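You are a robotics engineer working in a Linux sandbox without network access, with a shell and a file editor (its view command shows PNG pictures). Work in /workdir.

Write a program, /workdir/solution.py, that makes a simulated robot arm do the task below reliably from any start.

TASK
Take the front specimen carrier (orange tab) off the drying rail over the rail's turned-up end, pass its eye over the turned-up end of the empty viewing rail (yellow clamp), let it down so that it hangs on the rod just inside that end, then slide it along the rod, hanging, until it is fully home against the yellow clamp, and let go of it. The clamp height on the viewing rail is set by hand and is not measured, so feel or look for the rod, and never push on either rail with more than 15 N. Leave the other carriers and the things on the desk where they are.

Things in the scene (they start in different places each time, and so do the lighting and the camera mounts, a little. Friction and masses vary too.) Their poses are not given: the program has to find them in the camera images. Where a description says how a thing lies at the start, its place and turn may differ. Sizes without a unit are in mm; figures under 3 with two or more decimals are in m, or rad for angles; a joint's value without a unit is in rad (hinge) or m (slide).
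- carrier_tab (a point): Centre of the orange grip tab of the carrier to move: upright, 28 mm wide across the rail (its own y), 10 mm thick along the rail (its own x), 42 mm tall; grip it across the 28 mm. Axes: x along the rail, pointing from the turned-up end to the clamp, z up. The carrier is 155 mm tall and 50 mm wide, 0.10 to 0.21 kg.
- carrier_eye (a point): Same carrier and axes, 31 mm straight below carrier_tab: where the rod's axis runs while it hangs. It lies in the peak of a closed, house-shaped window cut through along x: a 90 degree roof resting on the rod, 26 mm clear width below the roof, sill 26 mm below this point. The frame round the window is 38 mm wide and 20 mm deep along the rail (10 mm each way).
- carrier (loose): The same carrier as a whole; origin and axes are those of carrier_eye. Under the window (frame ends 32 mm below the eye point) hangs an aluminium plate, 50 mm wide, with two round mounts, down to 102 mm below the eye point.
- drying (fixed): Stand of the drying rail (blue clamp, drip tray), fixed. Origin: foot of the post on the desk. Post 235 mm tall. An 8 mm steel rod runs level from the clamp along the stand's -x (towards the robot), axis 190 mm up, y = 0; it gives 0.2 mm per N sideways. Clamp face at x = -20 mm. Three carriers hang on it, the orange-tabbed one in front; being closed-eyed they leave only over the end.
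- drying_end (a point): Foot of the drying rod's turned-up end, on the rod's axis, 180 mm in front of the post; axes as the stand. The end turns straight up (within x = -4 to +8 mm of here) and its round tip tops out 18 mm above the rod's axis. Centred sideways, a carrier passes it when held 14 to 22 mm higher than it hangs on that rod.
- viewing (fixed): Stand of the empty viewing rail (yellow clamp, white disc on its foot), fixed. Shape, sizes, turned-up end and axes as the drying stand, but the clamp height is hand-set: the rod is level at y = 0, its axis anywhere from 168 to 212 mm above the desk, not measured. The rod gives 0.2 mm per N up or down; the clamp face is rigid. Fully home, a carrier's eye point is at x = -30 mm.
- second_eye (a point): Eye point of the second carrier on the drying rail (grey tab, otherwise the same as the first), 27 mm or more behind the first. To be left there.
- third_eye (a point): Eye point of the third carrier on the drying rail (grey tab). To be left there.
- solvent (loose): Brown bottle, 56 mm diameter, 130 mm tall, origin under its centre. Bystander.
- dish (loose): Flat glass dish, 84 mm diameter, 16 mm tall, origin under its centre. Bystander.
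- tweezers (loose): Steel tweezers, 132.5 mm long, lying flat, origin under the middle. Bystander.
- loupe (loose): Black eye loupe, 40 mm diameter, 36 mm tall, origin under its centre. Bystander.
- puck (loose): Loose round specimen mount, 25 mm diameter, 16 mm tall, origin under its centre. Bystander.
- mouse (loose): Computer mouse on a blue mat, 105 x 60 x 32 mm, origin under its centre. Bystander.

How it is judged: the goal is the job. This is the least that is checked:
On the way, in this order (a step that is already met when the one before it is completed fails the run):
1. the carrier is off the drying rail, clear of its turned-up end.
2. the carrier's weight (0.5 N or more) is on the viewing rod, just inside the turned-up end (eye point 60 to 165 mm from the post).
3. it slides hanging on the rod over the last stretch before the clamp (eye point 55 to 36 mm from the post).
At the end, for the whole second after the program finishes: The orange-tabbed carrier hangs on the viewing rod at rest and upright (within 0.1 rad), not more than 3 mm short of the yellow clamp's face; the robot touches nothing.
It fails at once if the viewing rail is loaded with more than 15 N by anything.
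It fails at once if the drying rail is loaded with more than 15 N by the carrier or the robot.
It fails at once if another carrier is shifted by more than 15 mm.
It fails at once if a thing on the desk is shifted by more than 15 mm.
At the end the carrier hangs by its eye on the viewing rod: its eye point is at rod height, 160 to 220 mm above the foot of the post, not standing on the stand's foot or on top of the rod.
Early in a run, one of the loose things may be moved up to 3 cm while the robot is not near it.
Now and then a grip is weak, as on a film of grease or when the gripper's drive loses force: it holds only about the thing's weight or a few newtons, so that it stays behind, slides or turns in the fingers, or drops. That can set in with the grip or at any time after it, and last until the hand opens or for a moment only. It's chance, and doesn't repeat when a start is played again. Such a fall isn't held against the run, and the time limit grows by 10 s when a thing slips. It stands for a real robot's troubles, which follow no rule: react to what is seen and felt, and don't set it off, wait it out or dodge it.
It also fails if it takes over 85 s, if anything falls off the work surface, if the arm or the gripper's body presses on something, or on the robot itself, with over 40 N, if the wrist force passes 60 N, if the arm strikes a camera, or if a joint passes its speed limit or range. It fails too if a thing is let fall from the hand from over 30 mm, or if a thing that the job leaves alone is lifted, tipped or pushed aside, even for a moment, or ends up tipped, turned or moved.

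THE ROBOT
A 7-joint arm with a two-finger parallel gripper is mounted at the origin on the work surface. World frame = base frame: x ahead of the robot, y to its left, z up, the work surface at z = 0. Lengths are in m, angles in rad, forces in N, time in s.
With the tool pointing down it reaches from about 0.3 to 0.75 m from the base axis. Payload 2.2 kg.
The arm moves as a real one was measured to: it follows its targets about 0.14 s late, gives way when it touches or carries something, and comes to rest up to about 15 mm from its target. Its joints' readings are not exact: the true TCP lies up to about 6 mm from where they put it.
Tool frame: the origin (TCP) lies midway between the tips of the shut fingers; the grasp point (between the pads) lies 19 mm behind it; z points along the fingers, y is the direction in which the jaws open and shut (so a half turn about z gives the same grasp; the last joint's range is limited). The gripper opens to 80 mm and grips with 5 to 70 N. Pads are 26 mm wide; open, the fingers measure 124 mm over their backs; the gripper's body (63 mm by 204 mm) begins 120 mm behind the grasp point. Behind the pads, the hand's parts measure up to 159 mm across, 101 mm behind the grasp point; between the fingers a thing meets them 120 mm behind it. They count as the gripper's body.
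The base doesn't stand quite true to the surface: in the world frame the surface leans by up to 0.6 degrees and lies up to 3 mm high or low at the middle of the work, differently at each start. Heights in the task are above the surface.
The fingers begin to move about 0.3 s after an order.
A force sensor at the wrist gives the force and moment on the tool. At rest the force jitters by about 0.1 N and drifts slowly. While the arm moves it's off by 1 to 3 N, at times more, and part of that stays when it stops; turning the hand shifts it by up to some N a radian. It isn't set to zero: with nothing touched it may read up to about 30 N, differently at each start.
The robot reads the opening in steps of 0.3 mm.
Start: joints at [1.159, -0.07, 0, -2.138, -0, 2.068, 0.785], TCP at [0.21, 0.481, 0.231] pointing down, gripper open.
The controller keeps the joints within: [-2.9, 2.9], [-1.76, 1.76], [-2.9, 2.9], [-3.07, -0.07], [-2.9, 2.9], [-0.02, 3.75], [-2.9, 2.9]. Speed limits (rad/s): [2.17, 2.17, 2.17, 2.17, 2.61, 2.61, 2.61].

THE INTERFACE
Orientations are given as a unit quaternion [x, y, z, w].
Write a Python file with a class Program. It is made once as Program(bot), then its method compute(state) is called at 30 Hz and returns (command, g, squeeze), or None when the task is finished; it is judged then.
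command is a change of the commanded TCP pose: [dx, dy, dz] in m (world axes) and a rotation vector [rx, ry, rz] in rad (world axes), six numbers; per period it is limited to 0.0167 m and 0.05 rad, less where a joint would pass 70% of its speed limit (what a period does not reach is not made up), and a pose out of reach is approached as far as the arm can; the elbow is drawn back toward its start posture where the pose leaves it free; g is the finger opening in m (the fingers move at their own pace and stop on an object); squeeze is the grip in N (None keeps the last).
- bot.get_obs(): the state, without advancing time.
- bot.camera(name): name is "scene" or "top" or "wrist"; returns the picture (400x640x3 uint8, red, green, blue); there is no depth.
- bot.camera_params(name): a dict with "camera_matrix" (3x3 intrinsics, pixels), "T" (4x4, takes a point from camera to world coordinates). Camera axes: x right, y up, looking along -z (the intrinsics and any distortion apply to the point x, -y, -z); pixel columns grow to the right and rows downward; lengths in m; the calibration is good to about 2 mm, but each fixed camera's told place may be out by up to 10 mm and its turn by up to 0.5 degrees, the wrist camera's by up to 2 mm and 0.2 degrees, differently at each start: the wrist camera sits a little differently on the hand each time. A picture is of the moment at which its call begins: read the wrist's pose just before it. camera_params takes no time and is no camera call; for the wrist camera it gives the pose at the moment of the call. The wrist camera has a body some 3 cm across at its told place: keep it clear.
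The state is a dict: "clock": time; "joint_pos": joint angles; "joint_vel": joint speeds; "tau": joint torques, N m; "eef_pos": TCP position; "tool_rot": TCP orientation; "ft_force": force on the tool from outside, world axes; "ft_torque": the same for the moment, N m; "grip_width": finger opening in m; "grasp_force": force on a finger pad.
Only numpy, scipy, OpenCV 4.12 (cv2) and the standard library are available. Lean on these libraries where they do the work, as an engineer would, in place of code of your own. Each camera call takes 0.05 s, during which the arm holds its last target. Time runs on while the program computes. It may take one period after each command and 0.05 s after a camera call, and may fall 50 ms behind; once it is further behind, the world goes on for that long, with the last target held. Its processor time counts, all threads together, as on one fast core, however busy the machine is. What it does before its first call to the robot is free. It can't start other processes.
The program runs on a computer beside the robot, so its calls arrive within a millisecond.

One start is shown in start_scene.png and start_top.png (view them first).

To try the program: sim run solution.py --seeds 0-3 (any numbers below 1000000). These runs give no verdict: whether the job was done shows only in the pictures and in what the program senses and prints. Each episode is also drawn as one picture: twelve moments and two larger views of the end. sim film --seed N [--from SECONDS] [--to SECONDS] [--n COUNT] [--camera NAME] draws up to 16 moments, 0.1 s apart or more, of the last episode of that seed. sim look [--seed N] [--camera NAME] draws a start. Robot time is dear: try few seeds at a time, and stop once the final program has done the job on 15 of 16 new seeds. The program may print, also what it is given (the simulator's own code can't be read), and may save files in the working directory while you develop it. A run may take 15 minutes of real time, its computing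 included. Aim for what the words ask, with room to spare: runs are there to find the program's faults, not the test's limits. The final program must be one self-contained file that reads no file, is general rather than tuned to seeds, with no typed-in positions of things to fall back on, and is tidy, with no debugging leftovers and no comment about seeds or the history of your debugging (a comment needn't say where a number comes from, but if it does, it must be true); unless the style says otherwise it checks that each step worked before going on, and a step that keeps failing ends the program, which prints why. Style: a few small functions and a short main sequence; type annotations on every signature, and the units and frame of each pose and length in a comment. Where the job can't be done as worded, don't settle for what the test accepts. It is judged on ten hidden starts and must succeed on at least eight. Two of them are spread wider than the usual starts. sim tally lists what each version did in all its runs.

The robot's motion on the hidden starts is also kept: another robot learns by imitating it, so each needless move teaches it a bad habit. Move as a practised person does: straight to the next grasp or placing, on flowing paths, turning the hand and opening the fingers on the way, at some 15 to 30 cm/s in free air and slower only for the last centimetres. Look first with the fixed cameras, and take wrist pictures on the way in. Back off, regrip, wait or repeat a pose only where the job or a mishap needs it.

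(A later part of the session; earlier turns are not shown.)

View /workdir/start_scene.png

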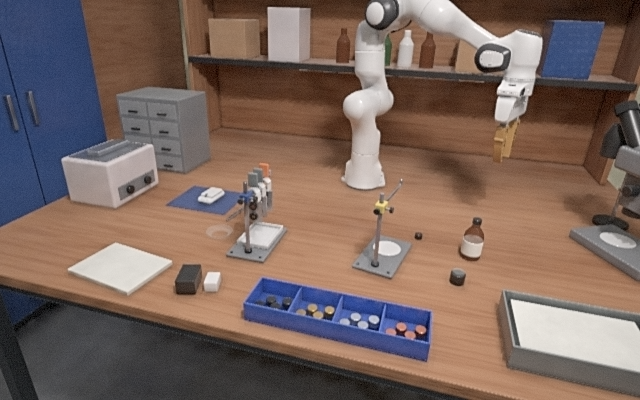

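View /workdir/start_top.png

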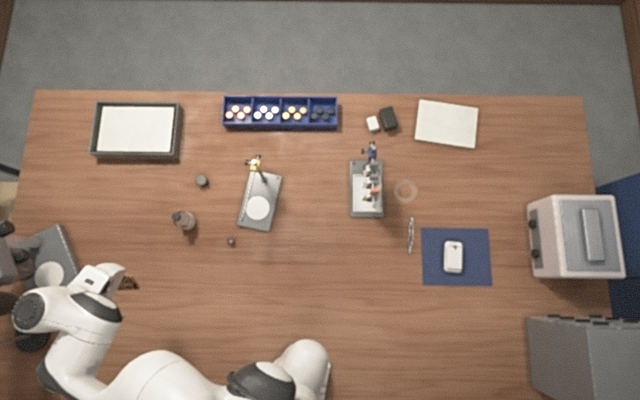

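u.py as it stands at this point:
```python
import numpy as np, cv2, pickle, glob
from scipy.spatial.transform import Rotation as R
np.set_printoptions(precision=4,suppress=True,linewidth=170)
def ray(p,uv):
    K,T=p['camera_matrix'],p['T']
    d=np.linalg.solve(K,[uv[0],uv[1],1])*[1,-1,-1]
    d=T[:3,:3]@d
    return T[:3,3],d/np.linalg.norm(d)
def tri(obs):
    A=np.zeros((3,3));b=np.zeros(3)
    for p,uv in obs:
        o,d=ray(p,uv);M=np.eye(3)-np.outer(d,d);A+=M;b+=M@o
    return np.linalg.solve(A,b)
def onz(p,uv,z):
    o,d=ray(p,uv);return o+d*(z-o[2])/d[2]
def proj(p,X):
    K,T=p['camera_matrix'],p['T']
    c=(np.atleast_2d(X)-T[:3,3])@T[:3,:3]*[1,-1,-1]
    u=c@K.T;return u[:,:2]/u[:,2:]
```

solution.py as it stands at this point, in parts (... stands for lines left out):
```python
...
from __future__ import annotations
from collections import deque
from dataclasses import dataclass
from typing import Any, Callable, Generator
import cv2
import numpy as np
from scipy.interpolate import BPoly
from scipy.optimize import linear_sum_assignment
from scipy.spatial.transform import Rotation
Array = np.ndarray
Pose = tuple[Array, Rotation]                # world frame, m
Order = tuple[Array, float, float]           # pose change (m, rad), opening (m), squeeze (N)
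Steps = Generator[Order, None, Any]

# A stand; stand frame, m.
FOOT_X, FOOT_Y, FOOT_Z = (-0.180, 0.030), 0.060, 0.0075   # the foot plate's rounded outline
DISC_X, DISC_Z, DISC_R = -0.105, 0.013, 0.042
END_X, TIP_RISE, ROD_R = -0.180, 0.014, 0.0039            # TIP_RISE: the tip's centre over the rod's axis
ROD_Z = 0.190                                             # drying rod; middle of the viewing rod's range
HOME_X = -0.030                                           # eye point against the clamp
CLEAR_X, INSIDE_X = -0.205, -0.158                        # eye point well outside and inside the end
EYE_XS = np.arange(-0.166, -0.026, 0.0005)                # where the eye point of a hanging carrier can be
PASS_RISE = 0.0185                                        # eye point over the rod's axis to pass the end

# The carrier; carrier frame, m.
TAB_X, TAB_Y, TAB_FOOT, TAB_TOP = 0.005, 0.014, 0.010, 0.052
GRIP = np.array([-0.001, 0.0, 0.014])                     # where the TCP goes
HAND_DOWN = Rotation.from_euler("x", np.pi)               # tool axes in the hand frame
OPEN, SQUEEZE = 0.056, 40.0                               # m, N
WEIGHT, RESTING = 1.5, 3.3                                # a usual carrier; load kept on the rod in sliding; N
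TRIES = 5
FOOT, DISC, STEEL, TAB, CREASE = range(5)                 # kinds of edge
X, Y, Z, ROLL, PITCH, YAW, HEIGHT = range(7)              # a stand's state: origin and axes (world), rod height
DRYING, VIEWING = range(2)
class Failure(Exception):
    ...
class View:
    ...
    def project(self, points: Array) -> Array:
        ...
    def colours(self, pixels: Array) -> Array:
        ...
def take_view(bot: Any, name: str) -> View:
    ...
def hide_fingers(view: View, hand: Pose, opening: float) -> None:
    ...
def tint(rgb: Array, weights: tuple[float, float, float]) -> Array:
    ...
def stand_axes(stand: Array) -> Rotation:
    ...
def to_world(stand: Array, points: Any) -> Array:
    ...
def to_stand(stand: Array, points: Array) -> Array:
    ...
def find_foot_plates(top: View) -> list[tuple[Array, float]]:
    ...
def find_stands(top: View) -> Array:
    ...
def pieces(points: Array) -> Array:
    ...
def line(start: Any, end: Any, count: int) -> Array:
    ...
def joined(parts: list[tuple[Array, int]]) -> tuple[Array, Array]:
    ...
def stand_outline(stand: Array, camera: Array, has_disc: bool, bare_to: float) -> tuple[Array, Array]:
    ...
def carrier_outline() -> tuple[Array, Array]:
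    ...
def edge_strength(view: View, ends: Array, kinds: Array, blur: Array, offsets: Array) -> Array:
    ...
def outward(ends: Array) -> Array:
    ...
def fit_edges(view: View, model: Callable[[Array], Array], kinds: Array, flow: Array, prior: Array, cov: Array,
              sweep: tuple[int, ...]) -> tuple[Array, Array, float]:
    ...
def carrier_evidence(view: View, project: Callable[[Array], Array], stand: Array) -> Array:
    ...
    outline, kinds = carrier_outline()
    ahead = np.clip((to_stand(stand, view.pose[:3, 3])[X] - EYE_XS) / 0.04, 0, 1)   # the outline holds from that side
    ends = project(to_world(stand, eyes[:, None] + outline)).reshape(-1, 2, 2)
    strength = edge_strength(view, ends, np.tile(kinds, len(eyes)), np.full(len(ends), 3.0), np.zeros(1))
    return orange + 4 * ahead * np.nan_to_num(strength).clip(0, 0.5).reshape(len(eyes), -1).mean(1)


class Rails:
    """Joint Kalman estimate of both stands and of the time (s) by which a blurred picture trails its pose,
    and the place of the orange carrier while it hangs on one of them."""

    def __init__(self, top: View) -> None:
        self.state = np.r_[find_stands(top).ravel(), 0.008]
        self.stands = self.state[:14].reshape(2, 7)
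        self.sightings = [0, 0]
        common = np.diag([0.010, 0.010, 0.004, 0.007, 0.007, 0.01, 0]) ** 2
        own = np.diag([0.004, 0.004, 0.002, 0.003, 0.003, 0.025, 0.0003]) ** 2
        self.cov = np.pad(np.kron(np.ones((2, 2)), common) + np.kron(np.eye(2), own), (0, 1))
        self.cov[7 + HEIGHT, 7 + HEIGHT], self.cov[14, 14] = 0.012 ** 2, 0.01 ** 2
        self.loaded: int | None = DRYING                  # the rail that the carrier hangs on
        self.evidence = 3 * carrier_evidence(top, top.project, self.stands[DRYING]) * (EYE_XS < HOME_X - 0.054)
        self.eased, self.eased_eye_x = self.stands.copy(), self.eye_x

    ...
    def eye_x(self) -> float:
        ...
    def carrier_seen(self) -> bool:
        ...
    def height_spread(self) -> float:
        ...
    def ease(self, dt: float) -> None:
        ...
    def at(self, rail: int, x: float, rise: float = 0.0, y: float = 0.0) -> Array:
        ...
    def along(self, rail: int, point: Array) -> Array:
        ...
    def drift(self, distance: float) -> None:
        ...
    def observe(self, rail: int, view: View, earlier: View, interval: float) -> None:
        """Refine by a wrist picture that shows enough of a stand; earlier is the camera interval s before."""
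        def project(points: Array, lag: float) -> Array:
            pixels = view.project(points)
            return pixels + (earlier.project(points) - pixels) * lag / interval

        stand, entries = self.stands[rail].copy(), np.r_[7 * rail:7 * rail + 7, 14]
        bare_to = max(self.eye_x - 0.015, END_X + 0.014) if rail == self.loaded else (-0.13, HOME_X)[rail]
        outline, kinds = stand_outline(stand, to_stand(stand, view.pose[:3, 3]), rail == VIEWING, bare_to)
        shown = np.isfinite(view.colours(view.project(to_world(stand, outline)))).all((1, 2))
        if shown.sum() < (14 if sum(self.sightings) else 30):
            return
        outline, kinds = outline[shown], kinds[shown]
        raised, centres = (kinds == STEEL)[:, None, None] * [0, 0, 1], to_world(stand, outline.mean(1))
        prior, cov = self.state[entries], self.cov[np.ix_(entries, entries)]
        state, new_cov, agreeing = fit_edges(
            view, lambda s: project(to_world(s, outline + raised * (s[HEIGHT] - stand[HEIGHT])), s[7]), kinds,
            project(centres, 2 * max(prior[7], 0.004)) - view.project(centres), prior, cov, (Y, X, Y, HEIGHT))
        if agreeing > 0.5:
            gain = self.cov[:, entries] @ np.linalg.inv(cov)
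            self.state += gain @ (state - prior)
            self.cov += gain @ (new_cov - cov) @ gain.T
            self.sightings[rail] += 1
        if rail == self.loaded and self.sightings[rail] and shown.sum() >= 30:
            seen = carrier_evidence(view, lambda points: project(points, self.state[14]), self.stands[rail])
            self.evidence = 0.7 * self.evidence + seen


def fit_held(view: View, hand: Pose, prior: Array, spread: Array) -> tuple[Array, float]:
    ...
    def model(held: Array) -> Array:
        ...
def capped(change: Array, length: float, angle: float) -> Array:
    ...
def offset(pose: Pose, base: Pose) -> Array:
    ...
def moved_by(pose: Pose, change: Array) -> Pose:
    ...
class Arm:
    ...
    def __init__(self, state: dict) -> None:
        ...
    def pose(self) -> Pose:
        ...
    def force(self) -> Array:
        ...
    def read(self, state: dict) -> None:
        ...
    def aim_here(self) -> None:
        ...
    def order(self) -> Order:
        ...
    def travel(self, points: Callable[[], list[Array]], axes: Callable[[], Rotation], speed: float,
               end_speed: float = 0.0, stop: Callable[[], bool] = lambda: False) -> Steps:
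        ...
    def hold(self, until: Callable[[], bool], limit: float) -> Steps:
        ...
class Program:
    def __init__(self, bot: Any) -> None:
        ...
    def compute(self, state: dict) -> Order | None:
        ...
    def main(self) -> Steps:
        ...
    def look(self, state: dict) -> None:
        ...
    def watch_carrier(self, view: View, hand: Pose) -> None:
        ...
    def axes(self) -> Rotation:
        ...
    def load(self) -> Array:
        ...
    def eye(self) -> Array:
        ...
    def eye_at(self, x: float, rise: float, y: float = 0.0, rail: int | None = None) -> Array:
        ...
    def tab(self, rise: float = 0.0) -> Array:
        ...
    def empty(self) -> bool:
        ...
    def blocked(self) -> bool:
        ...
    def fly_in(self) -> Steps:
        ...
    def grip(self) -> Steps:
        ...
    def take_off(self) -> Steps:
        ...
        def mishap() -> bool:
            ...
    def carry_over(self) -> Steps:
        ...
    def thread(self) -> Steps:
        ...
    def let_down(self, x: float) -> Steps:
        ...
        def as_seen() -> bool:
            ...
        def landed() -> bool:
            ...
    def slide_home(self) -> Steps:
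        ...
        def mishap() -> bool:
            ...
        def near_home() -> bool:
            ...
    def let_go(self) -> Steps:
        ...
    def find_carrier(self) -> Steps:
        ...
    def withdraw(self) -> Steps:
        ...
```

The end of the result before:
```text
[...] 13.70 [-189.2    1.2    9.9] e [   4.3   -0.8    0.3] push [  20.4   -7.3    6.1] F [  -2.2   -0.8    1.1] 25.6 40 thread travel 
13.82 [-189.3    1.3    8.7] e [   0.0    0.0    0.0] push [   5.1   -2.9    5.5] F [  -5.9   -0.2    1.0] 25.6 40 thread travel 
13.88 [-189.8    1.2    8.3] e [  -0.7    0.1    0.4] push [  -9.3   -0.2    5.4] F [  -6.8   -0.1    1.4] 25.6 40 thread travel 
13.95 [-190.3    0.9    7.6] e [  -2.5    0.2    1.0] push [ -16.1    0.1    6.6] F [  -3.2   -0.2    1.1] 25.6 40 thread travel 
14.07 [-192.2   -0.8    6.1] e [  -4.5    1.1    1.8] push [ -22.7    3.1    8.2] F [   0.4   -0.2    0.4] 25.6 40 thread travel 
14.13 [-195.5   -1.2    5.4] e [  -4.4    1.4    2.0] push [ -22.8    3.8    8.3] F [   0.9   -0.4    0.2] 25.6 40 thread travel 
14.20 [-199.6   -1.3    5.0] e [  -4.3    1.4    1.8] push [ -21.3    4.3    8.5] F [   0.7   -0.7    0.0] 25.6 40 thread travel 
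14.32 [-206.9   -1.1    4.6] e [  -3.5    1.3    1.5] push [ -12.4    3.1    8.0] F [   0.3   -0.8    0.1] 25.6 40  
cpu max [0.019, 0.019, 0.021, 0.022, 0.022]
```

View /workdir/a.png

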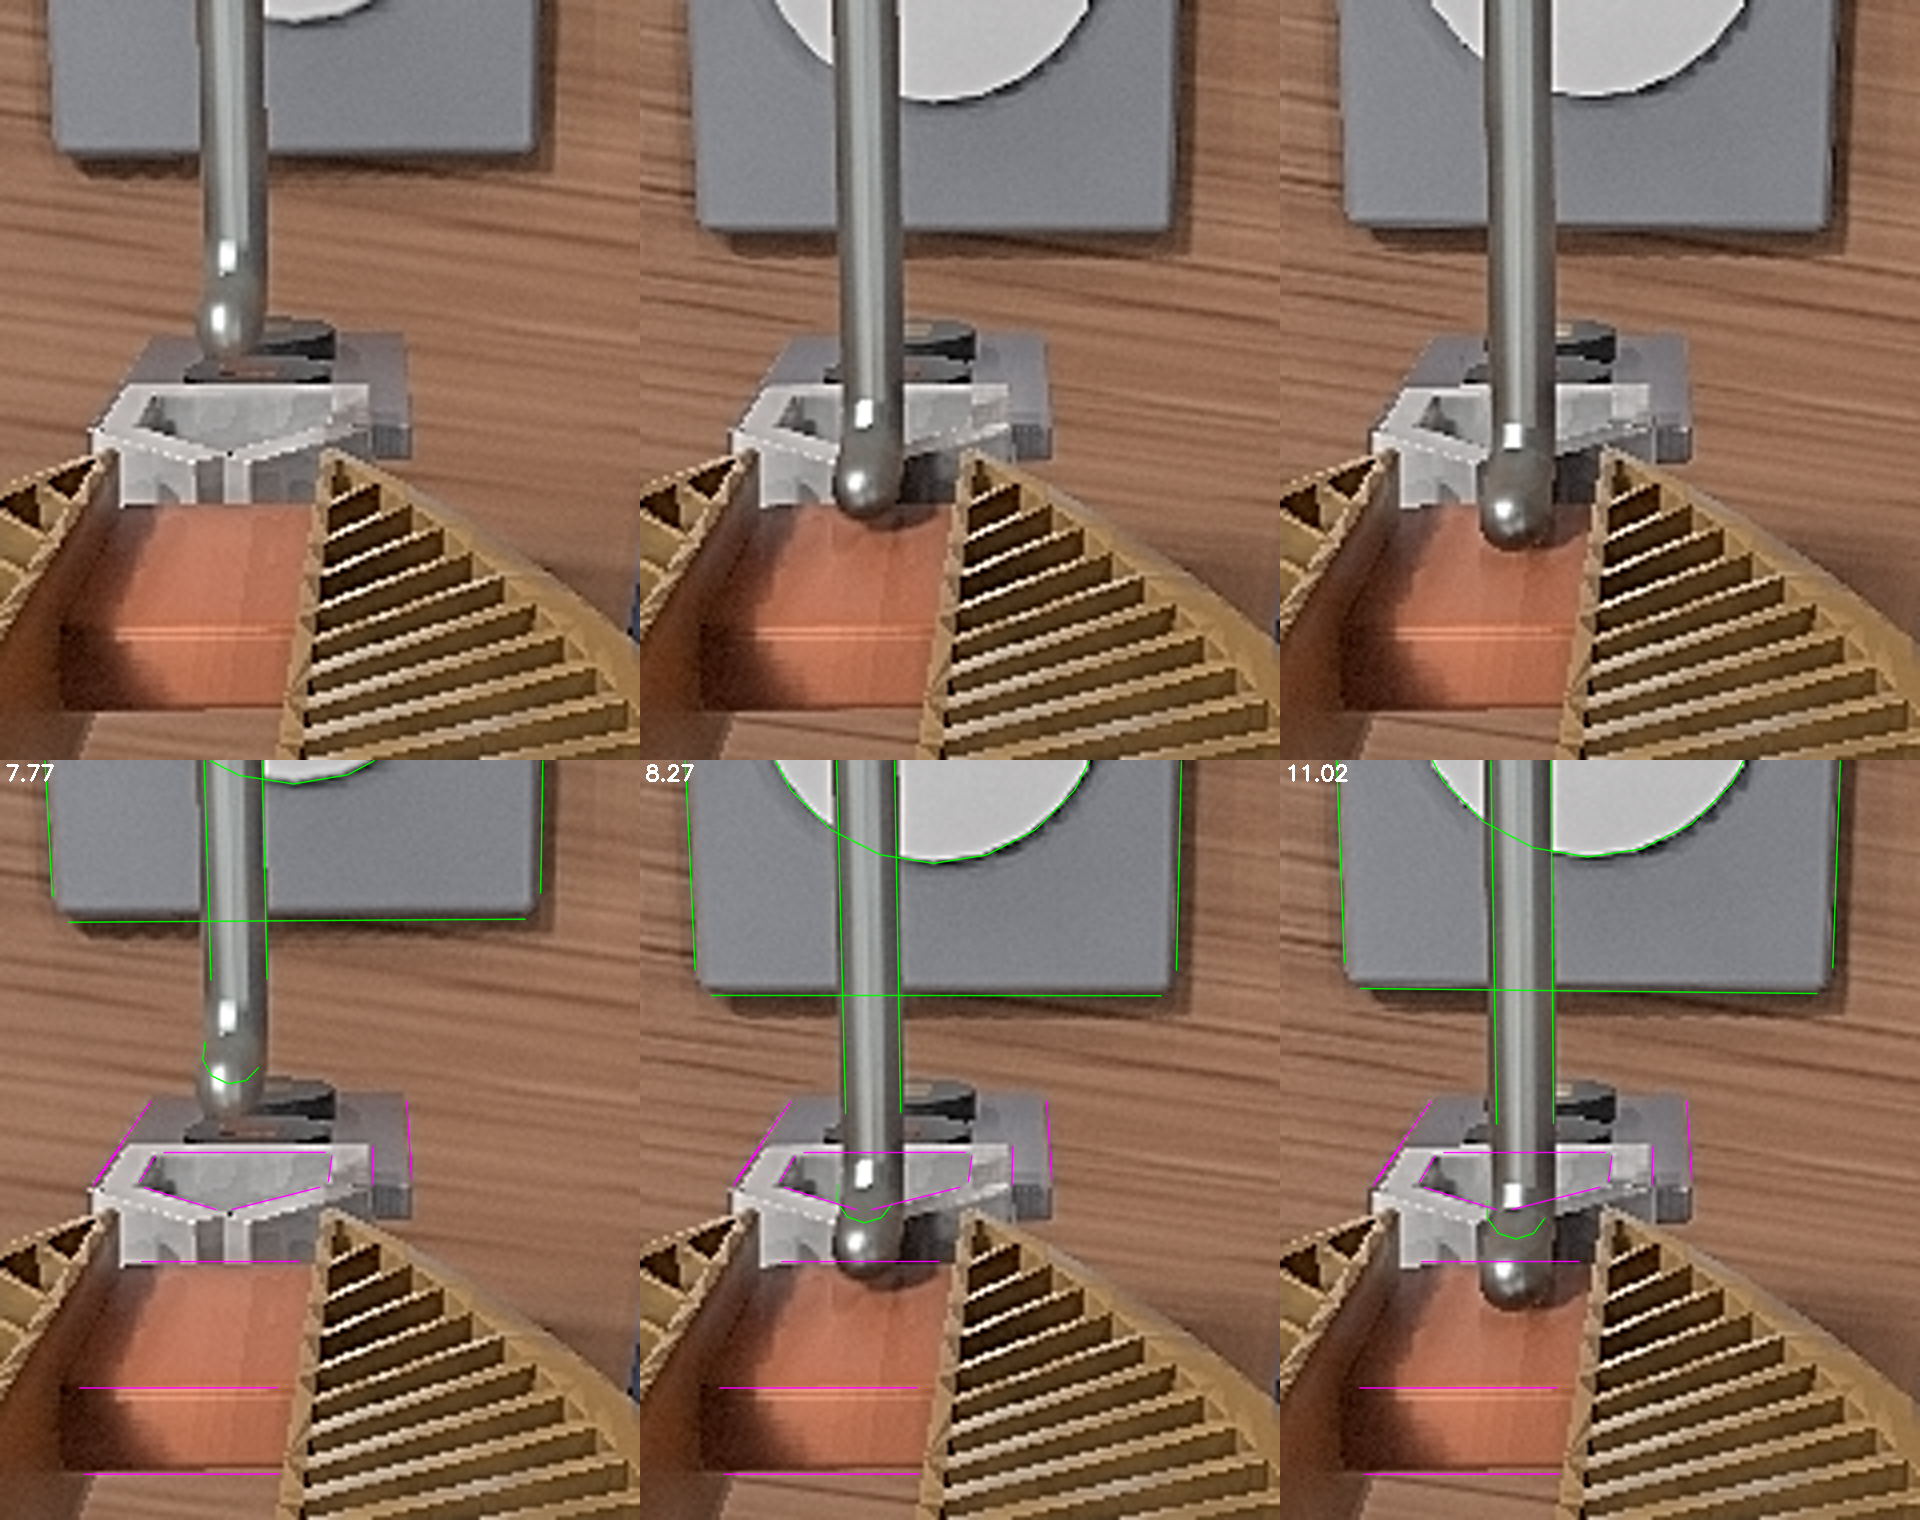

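```bash
cd /workdir; python3 show.py 373031 i 5.5 8.3; cat replay.py; ls r | wc -l; ls -t r | head -40
```

View /workdir/a.png

```text
import os; os.environ['OMP_NUM_THREADS']='1';os.environ['OPENBLAS_NUM_THREADS']='1'
from u import *
import solution as S, sys, time
cv2.setNumThreads(1)
np.set_printoptions(precision=1,suppress=True,linewidth=220,formatter={'float':'{:6.1f}'.format})
def hand(st): return st['eef_pos'],R.from_quat(st['tool_rot'])*S.HAND_DOWN.inv()
def M(st): T=np.eye(4);T[:3,:3]=R.from_quat(st['tool_rot']).as_matrix();T[:3,3]=st['eef_pos'];return T
def V(p): return S.View(p['im'].astype(np.float32),p['p']['camera_matrix'],p['p']['T'])
def run(f,verbose=False):
    log,pics=pickle.load(open(f'r/{f}.pkl','rb'));T=np.array([l['st']['clock'] for l in log])
    top=V(pics[0]);rails=S.Rails(top);EX=[rails.eye_x]
    tg=next(l['st']['clock'] for l in log if l['st']['grip_width']<.036);g=log[np.searchsorted(T,tg)]['st'];eye=None;last=pics[0]['st']['eef_pos'];H=[];cpu=0;out=[]
    thr=None
    for p in pics[1:]:
        st=p['st'];t=st['clock'];v=V(p);pv=log[max(0,np.searchsorted(T,t-.01)-1)]['st']
        e=S.View(None,v.matrix,M(pv)@np.linalg.inv(M(st))@v.pose);rails.last=[None,None];c=time.process_time()
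        if t>tg and eye is None: eye=np.r_[hand(g)[1].inv().apply(S.to_world(rails.stands[0],[rails.eye_x,0,rails.stands[0,6]])-g['eef_pos']),0];held=None
        if t>tg and st['grasp_force']>20:
            if held is None: held,a=S.fit_held(v,hand(st),eye*[1,0,1,1],np.array([.0015,.0015,.0007,.01]));h=held
            else: h,a=S.fit_held(v,hand(st),held,np.array([.0005,.0003,.004,.005]))
            H.append(np.r_[t,h*1000,a*100])
        if thr is None:
            S.hide_fingers(v,hand(st),st['grip_width']);rails.drift(np.linalg.norm(st['eef_pos']-last));last=st['eef_pos']
            if t<tg-.4: rails.observe(0,v,e,max(t-pv['clock'],.01));EX.append(rails.eye_x)
            rails.observe(1,v,e,max(t-pv['clock'],.01))
            cpu=max(cpu,time.process_time()-c)
            a=rails.along(1,st['eef_pos'])
            if verbose: print('%.2f'%t,rails.last,rails.state[:7]*1000,rails.state[7:]*1000,'tip',S.to_world(rails.stands[1],[-.18,0,rails.stands[1,6]])*1000,np.sqrt(rails.cov[13,13])*1000)
            if t>tg and abs(a[1])<.02 and a[0]>-.21: thr=t
    C=[rails.along(1,l['st']['eef_pos']+hand(l['st'])[1].apply(held[:3]))+[0,0,.0002*l['f'][2]] for l in log if l['st']['clock']>thr and l['st']['grasp_force']>20]
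    C=np.array(C);C=C[(C[:,0]>-.135)&(C[:,0]<-.1)];H=np.array(H)
    if verbose: print(H)
    print('%7s'%f,'contact',C.mean(0)[1:]*1000,'lag %.0f'%(rails.state[14]*1000),'sd h %.1f'%(np.sqrt(rails.cov[13,13])*1000),'eye',eye[:3]*1000,'held',H[0,1:],'med',np.median(H[1:,1:],0),'sd',H[1:,1:].std(0),'cpu %.3f'%cpu,'\n      ',((np.array(EX)-rails.eye_x)*1000).round().astype(int),'margin %.1f'%(rails.evidence.max()-rails.evidence[abs(S.EYE_XS-rails.eye_x)>.004].max()),flush=True)
if __name__=='__main__':
    if len(sys.argv)>1: run(sys.argv[1],True)
    else:
        from multiprocessing import Pool
        Pool(4).map(run,[os.path.basename(f)[:-4] for f in sorted(glob.glob('r/*.pkl')) if '221117' not in f])
28
373031.pkl
404776.pkl
192173.pkl
193730.pkl
215967.pkl
377885.pkl
89712.pkl
328094.pkl
244587.pkl
194902.pkl
34798.pkl
257251.pkl
669524.pkl
324874.pkl
113082.pkl
463019.pkl
241908.pkl
121762.pkl
65151.pkl
54651.pkl
482526.pkl
179834.pkl
295550.pkl
580844.pkl
339370.pkl
86216.pkl
57332.pkl
213818.pkl
```

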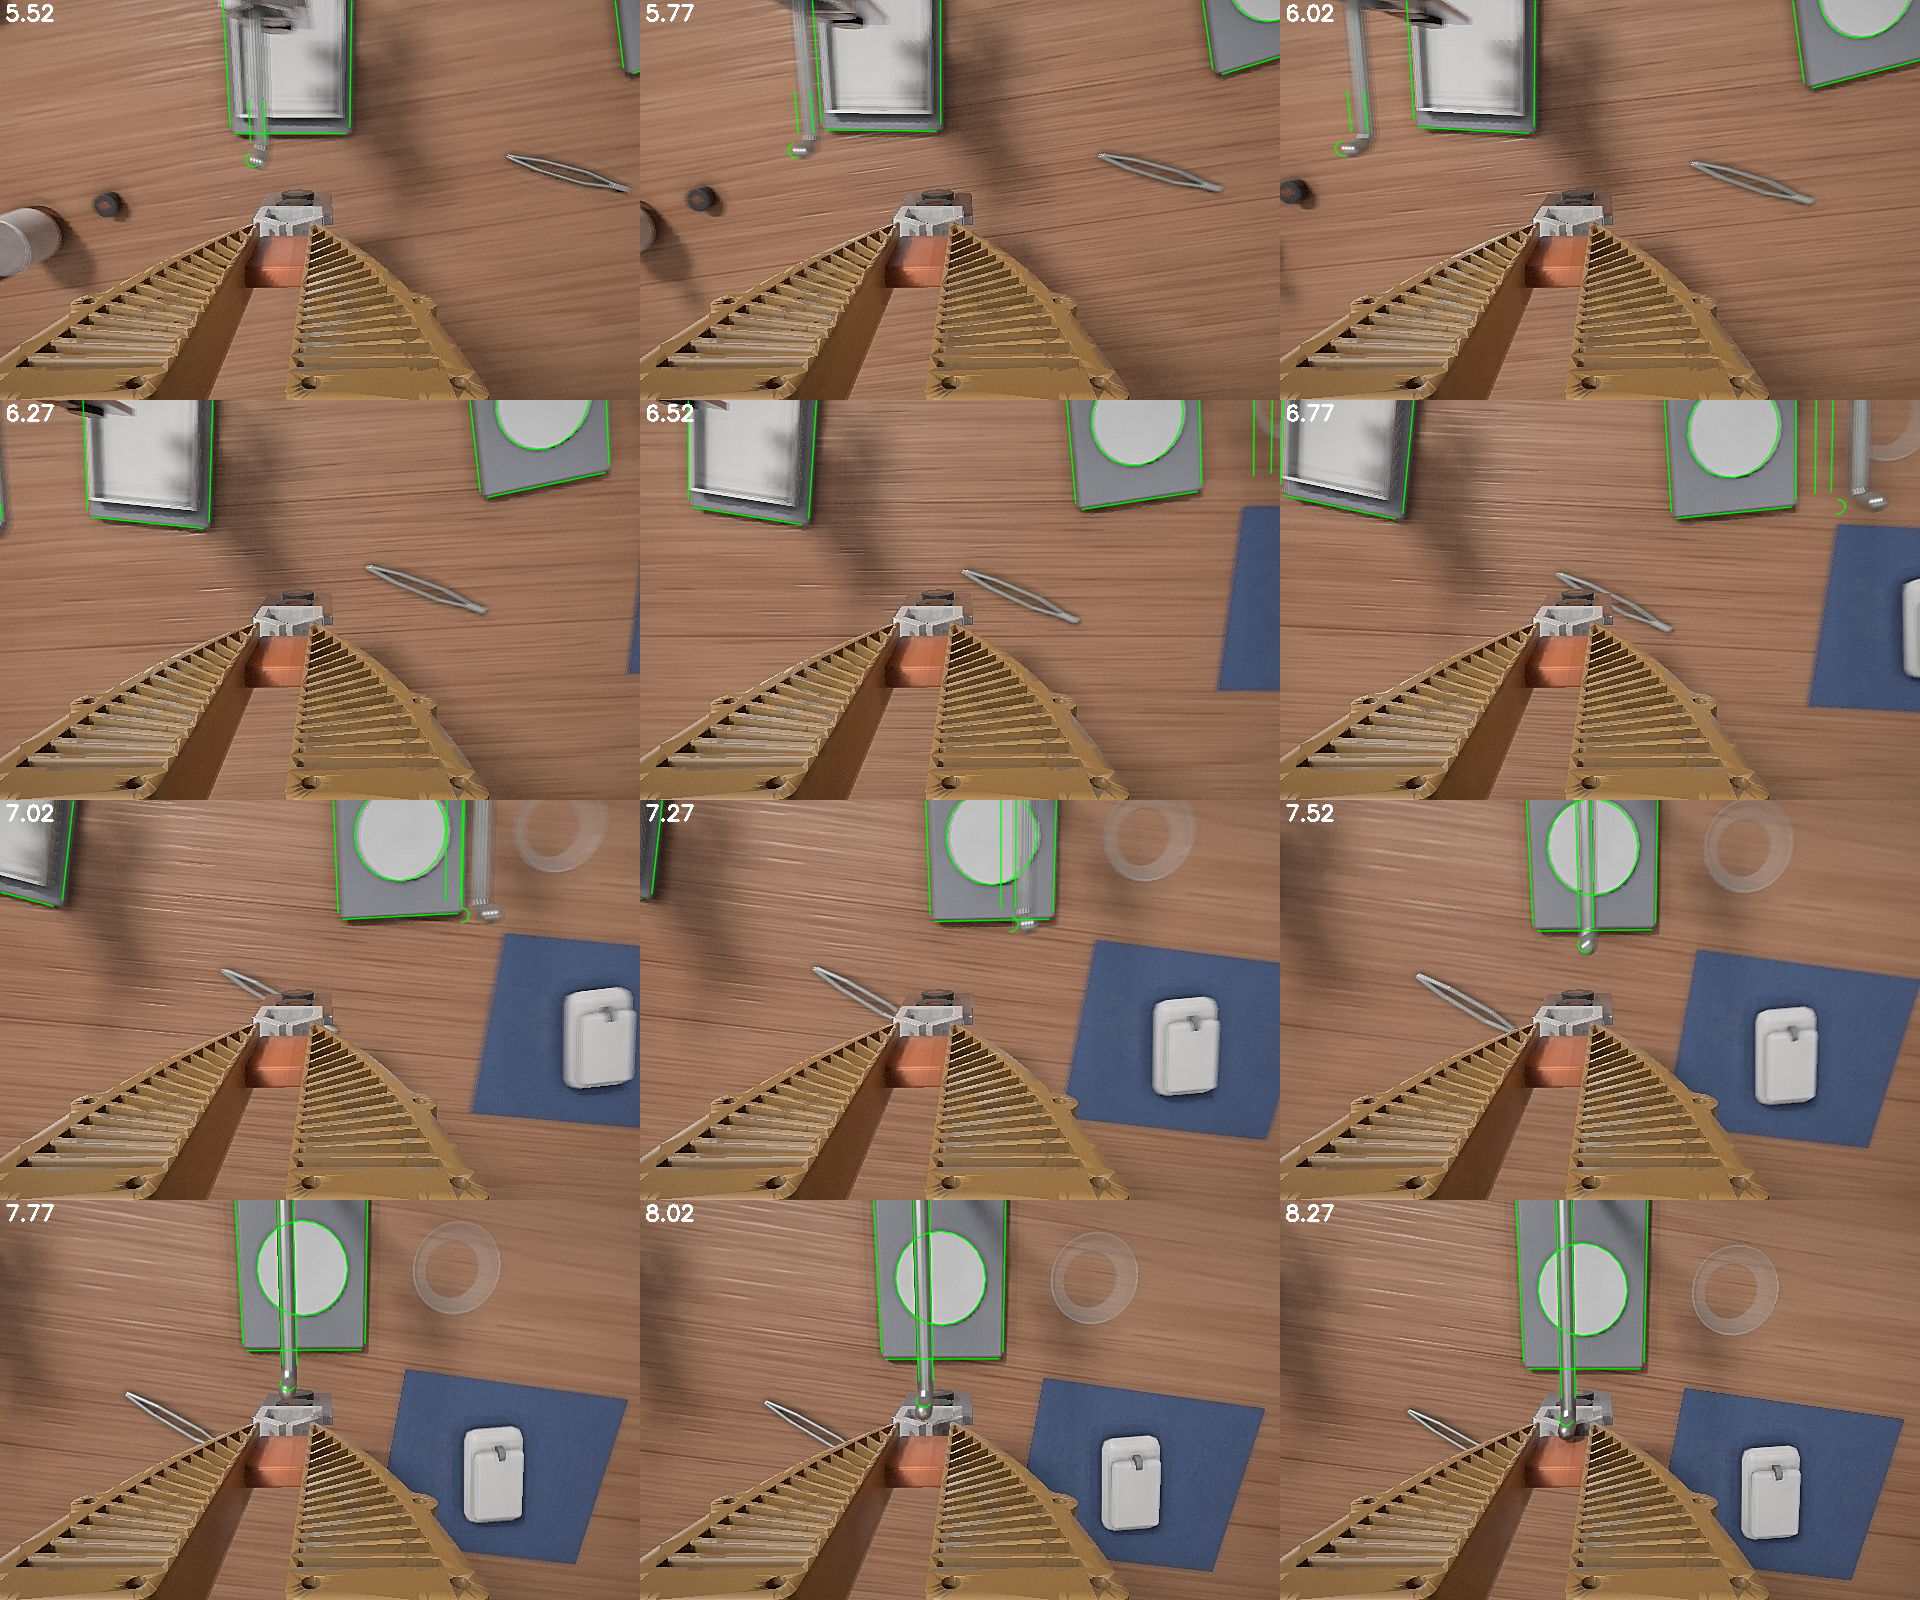

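```bash
cd /workdir; python3 - <<'E'
s=open('solution.py').read()
def R(a,b):
    global s
    assert s.count(a)==1,a
    s=s.replace(a,b)
R('''HOME_X = -0.030  ''','''ROD_ZS = np.arange(0.163, 0.2175, 0.001)                  # where the viewing rod's axis can be
HOME_X = -0.030  ''')
R('''class Rails:''','''def rod_evidence(view: View, project: Callable[[Array], Array], stand: Array) -> Array:
    """How well a bare rod at each of ROD_ZS explains a picture; project takes world m to px."""
    outline, kinds = stand_outline(stand, to_stand(stand, view.pose[:3, 3]), False, HOME_X)
    lifts = np.outer(ROD_ZS - stand[HEIGHT], [0, 0, 1])[:, None, None]
    rods = to_world(stand, outline[kinds == STEEL] + lifts).reshape(-1, 2, 3)
    ends = project(rods)
    blur = 3 + 2 * np.linalg.norm(ends - view.project(rods), axis=2).mean(1)
    strength = edge_strength(view, ends, np.full(len(ends), STEEL), blur, np.zeros(1))
    return np.nan_to_num(strength).clip(0, 0.5).reshape(len(ROD_ZS), -1).sum(1)


class Rails:''')
R('''        self.loaded: int | None''','''        self.height_votes = 0 * ROD_ZS
        self.loaded: int | None''')
R('''        if rail == self.loaded and self.sightings[rail] and shown.sum() >= 30:
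            seen = carrier_evidence(view, lambda points: project(points, self.state[14]), self.stands[rail])
            self.evidence = 0.7 * self.evidence + seen
''','''        lagged = lambda points: project(points, self.state[14])
        if rail == self.loaded and self.sightings[rail] and shown.sum() >= 30:
            self.evidence = 0.7 * self.evidence + carrier_evidence(view, lagged, self.stands[rail])
        elif rail == VIEWING and rail != self.loaded and self.sightings[rail]:
            self.check_height(rod_evidence(view, lagged, self.stands[rail]))

    def check_height(self, votes: Array) -> None:
        """Restart the viewing rod's height if all pictures together favour another: the fit took a wrong edge."""
        self.height_votes += votes
        best, entry = np.argmax(self.height_votes), 7 + HEIGHT
        near = np.abs(ROD_ZS - np.clip(self.state[entry], ROD_ZS[0], ROD_ZS[-1])) < 0.0025
        if self.height_votes[best] > self.height_votes[near].max() + 1.5:
            self.cov[entry] = self.cov[:, entry] = 0
            self.state[entry], self.cov[entry, entry] = ROD_ZS[best], 0.0025 ** 2
''')
open('solution.py','w').write(s)
E
cat > rp2.py <<'E'
import os; os.environ['OMP_NUM_THREADS']='1';os.environ['OPENBLAS_NUM_THREADS']='1'
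from u import *
import solution as S, sys, time
cv2.setNumThreads(1)
np.set_printoptions(precision=1,suppress=True,linewidth=250,formatter={'float':'{:4.1f}'.format})
def hand(st): return st['eef_pos'],R.from_quat(st['tool_rot'])*S.HAND_DOWN.inv()
def M(st): T=np.eye(4);T[:3,:3]=R.from_quat(st['tool_rot']).as_matrix();T[:3,3]=st['eef_pos'];return T
def V(p): return S.View(p['im'].astype(np.float32),p['p']['camera_matrix'],p['p']['T'])
def run(f,verbose=False):
    log,pics=pickle.load(open(f'r/{f}.pkl','rb'));T=np.array([l['st']['clock'] for l in log])
    rails=S.Rails(V(pics[0]));last=pics[0]['st']['eef_pos'];tr=[];cpu=0;q=None
    for p in pics[1:]:
        if 'ph' not in p or p['ph'].startswith(('let_down','slide')): break
        st=p['st'];t=st['clock'];v=V(p);pv=log[max(0,np.searchsorted(T,t-.01)-1)]['now']
        e=S.View(None,v.matrix,M(pv)@np.linalg.inv(M(st))@v.pose);c=time.process_time()
        S.hide_fingers(v,hand(st),st['grip_width']);rails.drift(np.linalg.norm(st['eef_pos']-last));last=st['eef_pos']
        rails.loaded=0 if st['grip_width']>.044 else None
        if rails.loaded==0: rails.observe(0,v,e,max(t-pv['clock'],1/30))
        b=rails.height_votes.copy();rails.observe(1,v,e,max(t-pv['clock'],1/30));cpu=max(cpu,time.process_time()-c)
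        tr.append('%.0f/%.0f'%(rails.stands[1,6]*1e3,S.ROD_ZS[rails.height_votes.argmax()]*1e3));q=p['q'][1]
        if verbose: print('%.2f'%t,tr[-1],(rails.height_votes-b)[::2])
    hv=rails.height_votes;h=rails.stands[1,6]
    tr=[x for i,x in enumerate(tr) if i==0 or x!=tr[i-1]]
    print('%7s'%f,'dtip',(S.to_world(rails.stands[1],[-.18,0,h])-S.to_world(q,[-.18,0,q[6]]))*1e3,'sd %.1f margin %.1f cpu %.3f'%(rails.height_spread()*1e3,hv[abs(S.ROD_ZS-h)<.0025].max()-hv[abs(S.ROD_ZS-h)>.006].max(),cpu),' '.join(tr),flush=True)
if __name__=='__main__':
    if len(sys.argv)>1: run(sys.argv[1],True)
    else:
        from multiprocessing import Pool
        Pool(4).map(run,[os.path.basename(f)[:-4] for f in sorted(glob.glob('r/*.pkl'))])
E
python3 rp2.py 373031 | tail -38 | head -22; python3 rp2.py
```

```text
5.27 190/163 [ 0.0  0.0  0.0  0.0  0.0  0.0  0.0  0.0  0.0  0.0  0.0  0.0  0.0  0.0  0.0  0.0  0.0  0.0  0.0  0.0  0.0  0.0  0.0  0.0  0.0  0.0  0.0  0.0]
5.52 190/163 [ 0.0  0.0  0.0  0.0  0.0  0.0  0.0  0.0  0.0  0.0  0.0  0.0  0.0  0.0  0.0  0.0  0.0  0.0  0.0  0.0  0.0  0.0  0.0  0.0  0.0  0.0  0.0  0.0]
5.77 190/163 [ 0.0  0.0  0.0  0.0  0.0  0.0  0.0  0.0  0.0  0.0  0.0  0.0  0.0  0.0  0.0  0.0  0.0  0.0  0.0  0.0  0.0  0.0  0.0  0.0  0.0  0.0  0.0  0.0]
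6.02 190/163 [ 0.0  0.0  0.0  0.0  0.0  0.0  0.0  0.0  0.0  0.0  0.0  0.0  0.0  0.0  0.0  0.0  0.0  0.0  0.0  0.0  0.0  0.0  0.0  0.0  0.0  0.0  0.0  0.0]
6.27 190/163 [ 0.0  0.0  0.0  0.0  0.0  0.0  0.0  0.0  0.0  0.0  0.0  0.0  0.0  0.0  0.0  0.0  0.0  0.0  0.0  0.0  0.0  0.0  0.0  0.0  0.0  0.0  0.0  0.0]
6.52 178/177 [ 0.1  0.2  0.1  0.1  0.1  0.2  0.3  0.3  0.3  0.2  0.1  0.1  0.1  0.1  0.0  0.0  0.0  0.0  0.0  0.0  0.0  0.0  0.0  0.0  0.0  0.0  0.0  0.0]
6.77 208/208 [ 0.1  0.1  0.2  0.1  0.1  0.2  0.1  0.1  0.1  0.1  0.1  0.1  0.1  0.1  0.2  0.2  0.2  0.3  0.5  1.0  2.3  3.9  5.0  5.1  3.9  2.0  0.6  0.2]
7.02 208/208 [ 2.3  2.3  2.3  2.5  2.8  2.6  2.4  1.7  1.2  0.7  0.2  0.1  0.2  0.3  0.4  0.6  0.8  1.3  1.8  2.7  3.3  4.1  5.2  5.2  4.9  3.9  2.5  1.4]
7.27 208/208 [ 0.6  0.5  0.6  0.6  0.6  0.6  0.5  0.5  0.5  0.7  0.8  0.8  0.8  1.0  1.0  1.1  1.3  1.5  1.7  1.6  1.7  1.8  2.0  2.0  2.0  1.9  2.0  2.0]
7.52 207/208 [ 2.4  2.5  2.6  2.7  2.9  3.0  2.9  3.0  3.2  3.3  3.4  3.6  3.7  3.9  4.0  4.2  4.3  4.4  4.5  4.5  4.5  4.3  4.2  4.1  3.9  3.8  3.7  3.1]
7.77 207/207 [ 2.0  1.6  1.5  1.3  1.0  1.1  1.2  1.4  1.6  1.7  1.7  1.9  2.6  3.4  4.2  4.6  4.6  5.1  5.7  5.7  5.4  5.1  5.1  4.8  5.0  5.1  4.7  3.9]
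8.02 207/208 [ 1.6  1.5  1.6  1.6  1.6  1.3  0.9  0.5  0.6  0.8  1.2  1.5  1.7  1.6  1.6  2.1  3.1  3.9  4.5  5.6  5.3  5.3  5.7  5.6  5.3  4.2  3.0  2.2]
8.27 206/207 [ 1.9  1.9  1.8  1.6  1.4  1.1  0.9  1.0  1.0  1.0  1.1  1.1  1.4  1.6  1.8  2.2  3.2  4.2  5.3  6.8  7.5  7.3  7.5  7.2  6.3  4.6  3.4  2.4]
8.52 206/207 [ 1.2  1.7  1.7  1.6  1.4  1.4  1.2  0.9  0.7  0.7  0.8  1.1  1.1  1.2  1.5  1.7  1.9  2.9  3.7  5.8  7.3  7.6  7.7  6.6  4.6  2.4  1.1  0.7]
8.77 206/207 [ 2.8  2.5  2.4  2.0  1.4  1.2  1.3  1.5  1.6  1.3  1.1  1.2  1.4  1.7  1.9  2.1  3.6  4.7  4.9  6.0  6.4  5.9  6.0  6.5  6.0  4.7  3.6  2.3]
9.02 206/207 [ 1.5  1.3  1.4  1.3  1.3  1.3  1.2  1.0  0.7  0.7  0.9  1.1  1.2  1.2  1.2  1.5  2.2  3.3  4.3  5.6  6.0  5.7  5.5  5.0  4.1  3.1  2.5  1.3]
9.27 206/207 [ 1.4  1.3  1.0  0.7  0.7  0.7  0.9  1.0  1.2  1.4  1.8  2.4  3.1  3.7  4.0  4.3  4.3  5.0  5.6  5.6  5.2  5.7  5.7  5.8  5.5  5.0  3.7  3.0]
9.52 206/207 [ 0.8  0.9  1.1  1.3  1.4  1.6  1.8  2.3  2.9  3.8  4.8  5.2  5.2  5.0  4.8  4.5  4.8  5.4  5.9  6.0  5.6  5.6  5.6  5.9  5.8  5.7  5.2  4.4]
9.77 206/207 [ 1.6  1.2  1.0  1.0  1.1  1.2  1.3  1.4  1.4  1.4  1.3  1.4  1.8  2.7  3.6  4.0  4.2  4.1  5.1  6.2  6.8  6.8  6.9  6.3  5.8  3.7  2.4  1.6]
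10.02 206/207 [ 2.0  2.0  1.9  1.9  1.7  1.4  1.2  1.3  1.4  1.4  1.5  1.8  2.1  2.7  3.2  3.4  3.7  4.3  5.1  5.8  6.2  5.9  5.9  5.9  5.7  4.9  4.4  4.3]
10.27 206/207 [ 1.4  1.6  1.6  1.6  1.6  1.4  1.2  0.9  0.6  0.8  1.0  1.2  1.3  1.2  1.2  1.4  2.0  2.9  4.0  5.4  5.9  5.8  5.8  5.4  4.2  3.0  2.0  1.3]
10.52 206/207 [ 1.1  0.8  0.7  0.8  0.8  0.9  0.9  1.0  1.1  1.4  1.9  2.6  3.2  3.6  4.0  4.5  4.7  5.4  6.0  5.9  5.9  5.8  6.1  6.3  5.9  4.9  3.7  3.3]
 213818 dtip [ 0.0 -0.0  0.1] sd 0.8 margin 17.8 cpu 0.023 190/163 205/205 204/205 205/205 204/205
 193730 dtip [ 0.4  0.5  8.2] sd 0.7 margin 30.6 cpu 0.022 190/163 199/199 200/199
 113082 dtip [ 0.0 -0.1  0.4] sd 0.5 margin 22.6 cpu 0.026 190/163 191/190 192/190 191/190
 179834 dtip [-0.0  0.0 -0.0] sd 0.4 margin 61.1 cpu 0.026 190/163 180/178 181/179 181/178 182/179 182/183 183/183
 215967 dtip [-0.0  0.0 -0.2] sd 0.9 margin 24.4 cpu 0.025 190/163 190/169 195/194 195/169 169/169 194/194 193/194 194/194
 121762 dtip [ 0.0  0.0 -0.0] sd 0.5 margin 30.4 cpu 0.026 190/163 190/169 187/187 186/187 187/187 186/187 187/187
 192173 dtip [ 0.2  0.4  8.3] sd 0.6 margin 18.1 cpu 0.024 190/163 182/182 183/182 184/182 183/182
 194902 dtip [-0.3 -0.6  5.7] sd 1.1 margin 4.9 cpu 0.023 190/163 186/183 186/184 183/184 182/184 182/187 183/187 187/187 188/187
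 324874 dtip [ 0.0 -0.0 -0.0] sd 0.8 margin 7.9 cpu 0.022 190/163 170/169 170/171 169/172 168/172 168/171
 257251 dtip [ 0.0 -0.0  0.1] sd 0.6 margin 35.5 cpu 0.023 190/163 193/195 191/194 193/195 193/194 193/193 192/193
 241908 dtip [ 0.0 -0.0  0.1] sd 0.5 margin 18.4 cpu 0.029 190/163 181/181 182/181 182/180 182/181
 339370 dtip [ 0.0 -0.0  0.0] sd 0.5 margin 18.3 cpu 0.025 190/163 191/188 191/192 192/191 193/191 193/192
 295550 dtip [-0.0  0.0 -0.1] sd 0.8 margin 20.9 cpu 0.024 190/163 190/167 190/163 207/207 208/207
 328094 dtip [-0.0  0.0  0.0] sd 0.3 margin 97.7 cpu 0.027 190/163 190/177 190/188 190/190 191/190 190/190
 244587 dtip [-0.0  0.0  0.0] sd 0.5 margin 11.0 cpu 0.026 190/163 190/195 203/204 204/203 203/203
  34798 dtip [-0.0  0.0  0.0] sd 0.5 margin 26.8 cpu 0.023 190/163 193/194 192/195 191/196 191/200 190/193 190/191
 404776 dtip [-0.0 -0.0 -0.0] sd 0.7 margin 30.5 cpu 0.022 190/163 190/193 193/193 194/193 193/193
 373031 dtip [-0.7 -2.0 20.5] sd 0.7 margin 31.4 cpu 0.021 190/163 178/177 208/208 207/208 207/207 207/208 206/207 205/207
  57332 dtip [ 0.0 -0.0  0.0] sd 0.6 margin 33.5 cpu 0.021 190/163 179/180 177/180 178/180 177/180 177/177 177/178 176/178 176/177 177/177
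 482526 dtip [ 0.0 -0.0  0.0] sd 0.5 margin 45.4 cpu 0.023 190/163 179/176 179/178 180/176 180/178 180/179 181/180
 463019 dtip [ 0.0 -0.1  1.3] sd 0.5 margin 41.5 cpu 0.024 190/163 168/163 167/169 169/169 169/170 168/169 168/168 168/169 168/168
 580844 dtip [ 0.0 -0.0  0.0] sd 0.7 margin 25.9 cpu 0.022 190/163 193/193 194/193 194/194
  54651 dtip [-0.0  0.0 -0.0] sd 0.6 margin 31.0 cpu 0.021 190/163 178/179 179/179
 377885 dtip [ 0.0 -0.0  0.0] sd 0.4 margin 53.2 cpu 0.028 190/163 202/203 202/202 203/202 202/202 203/202 202/202 203/202
  86216 dtip [-0.0  0.0 -0.0] sd 0.8 margin 5.6 cpu 0.019 190/163 193/193 192/193 193/193 191/193 191/192 191/193 192/192
  65151 dtip [ 0.0  0.0 -0.1] sd 0.5 margin 43.2 cpu 0.024 190/163 171/184 179/179 179/182 181/182 183/182 183/183 184/183 184/184
  89712 dtip [-0.1  0.1 -7.5] sd 0.6 margin 23.3 cpu 0.023 190/163 204/203 202/205 206/206 205/206 203/203 203/202 203/201 204/201 204/203 203/203 203/204
 669524 dtip [ 0.0  0.0 -0.0] sd 0.7 margin 22.7 cpu 0.022 190/163 183/183
```

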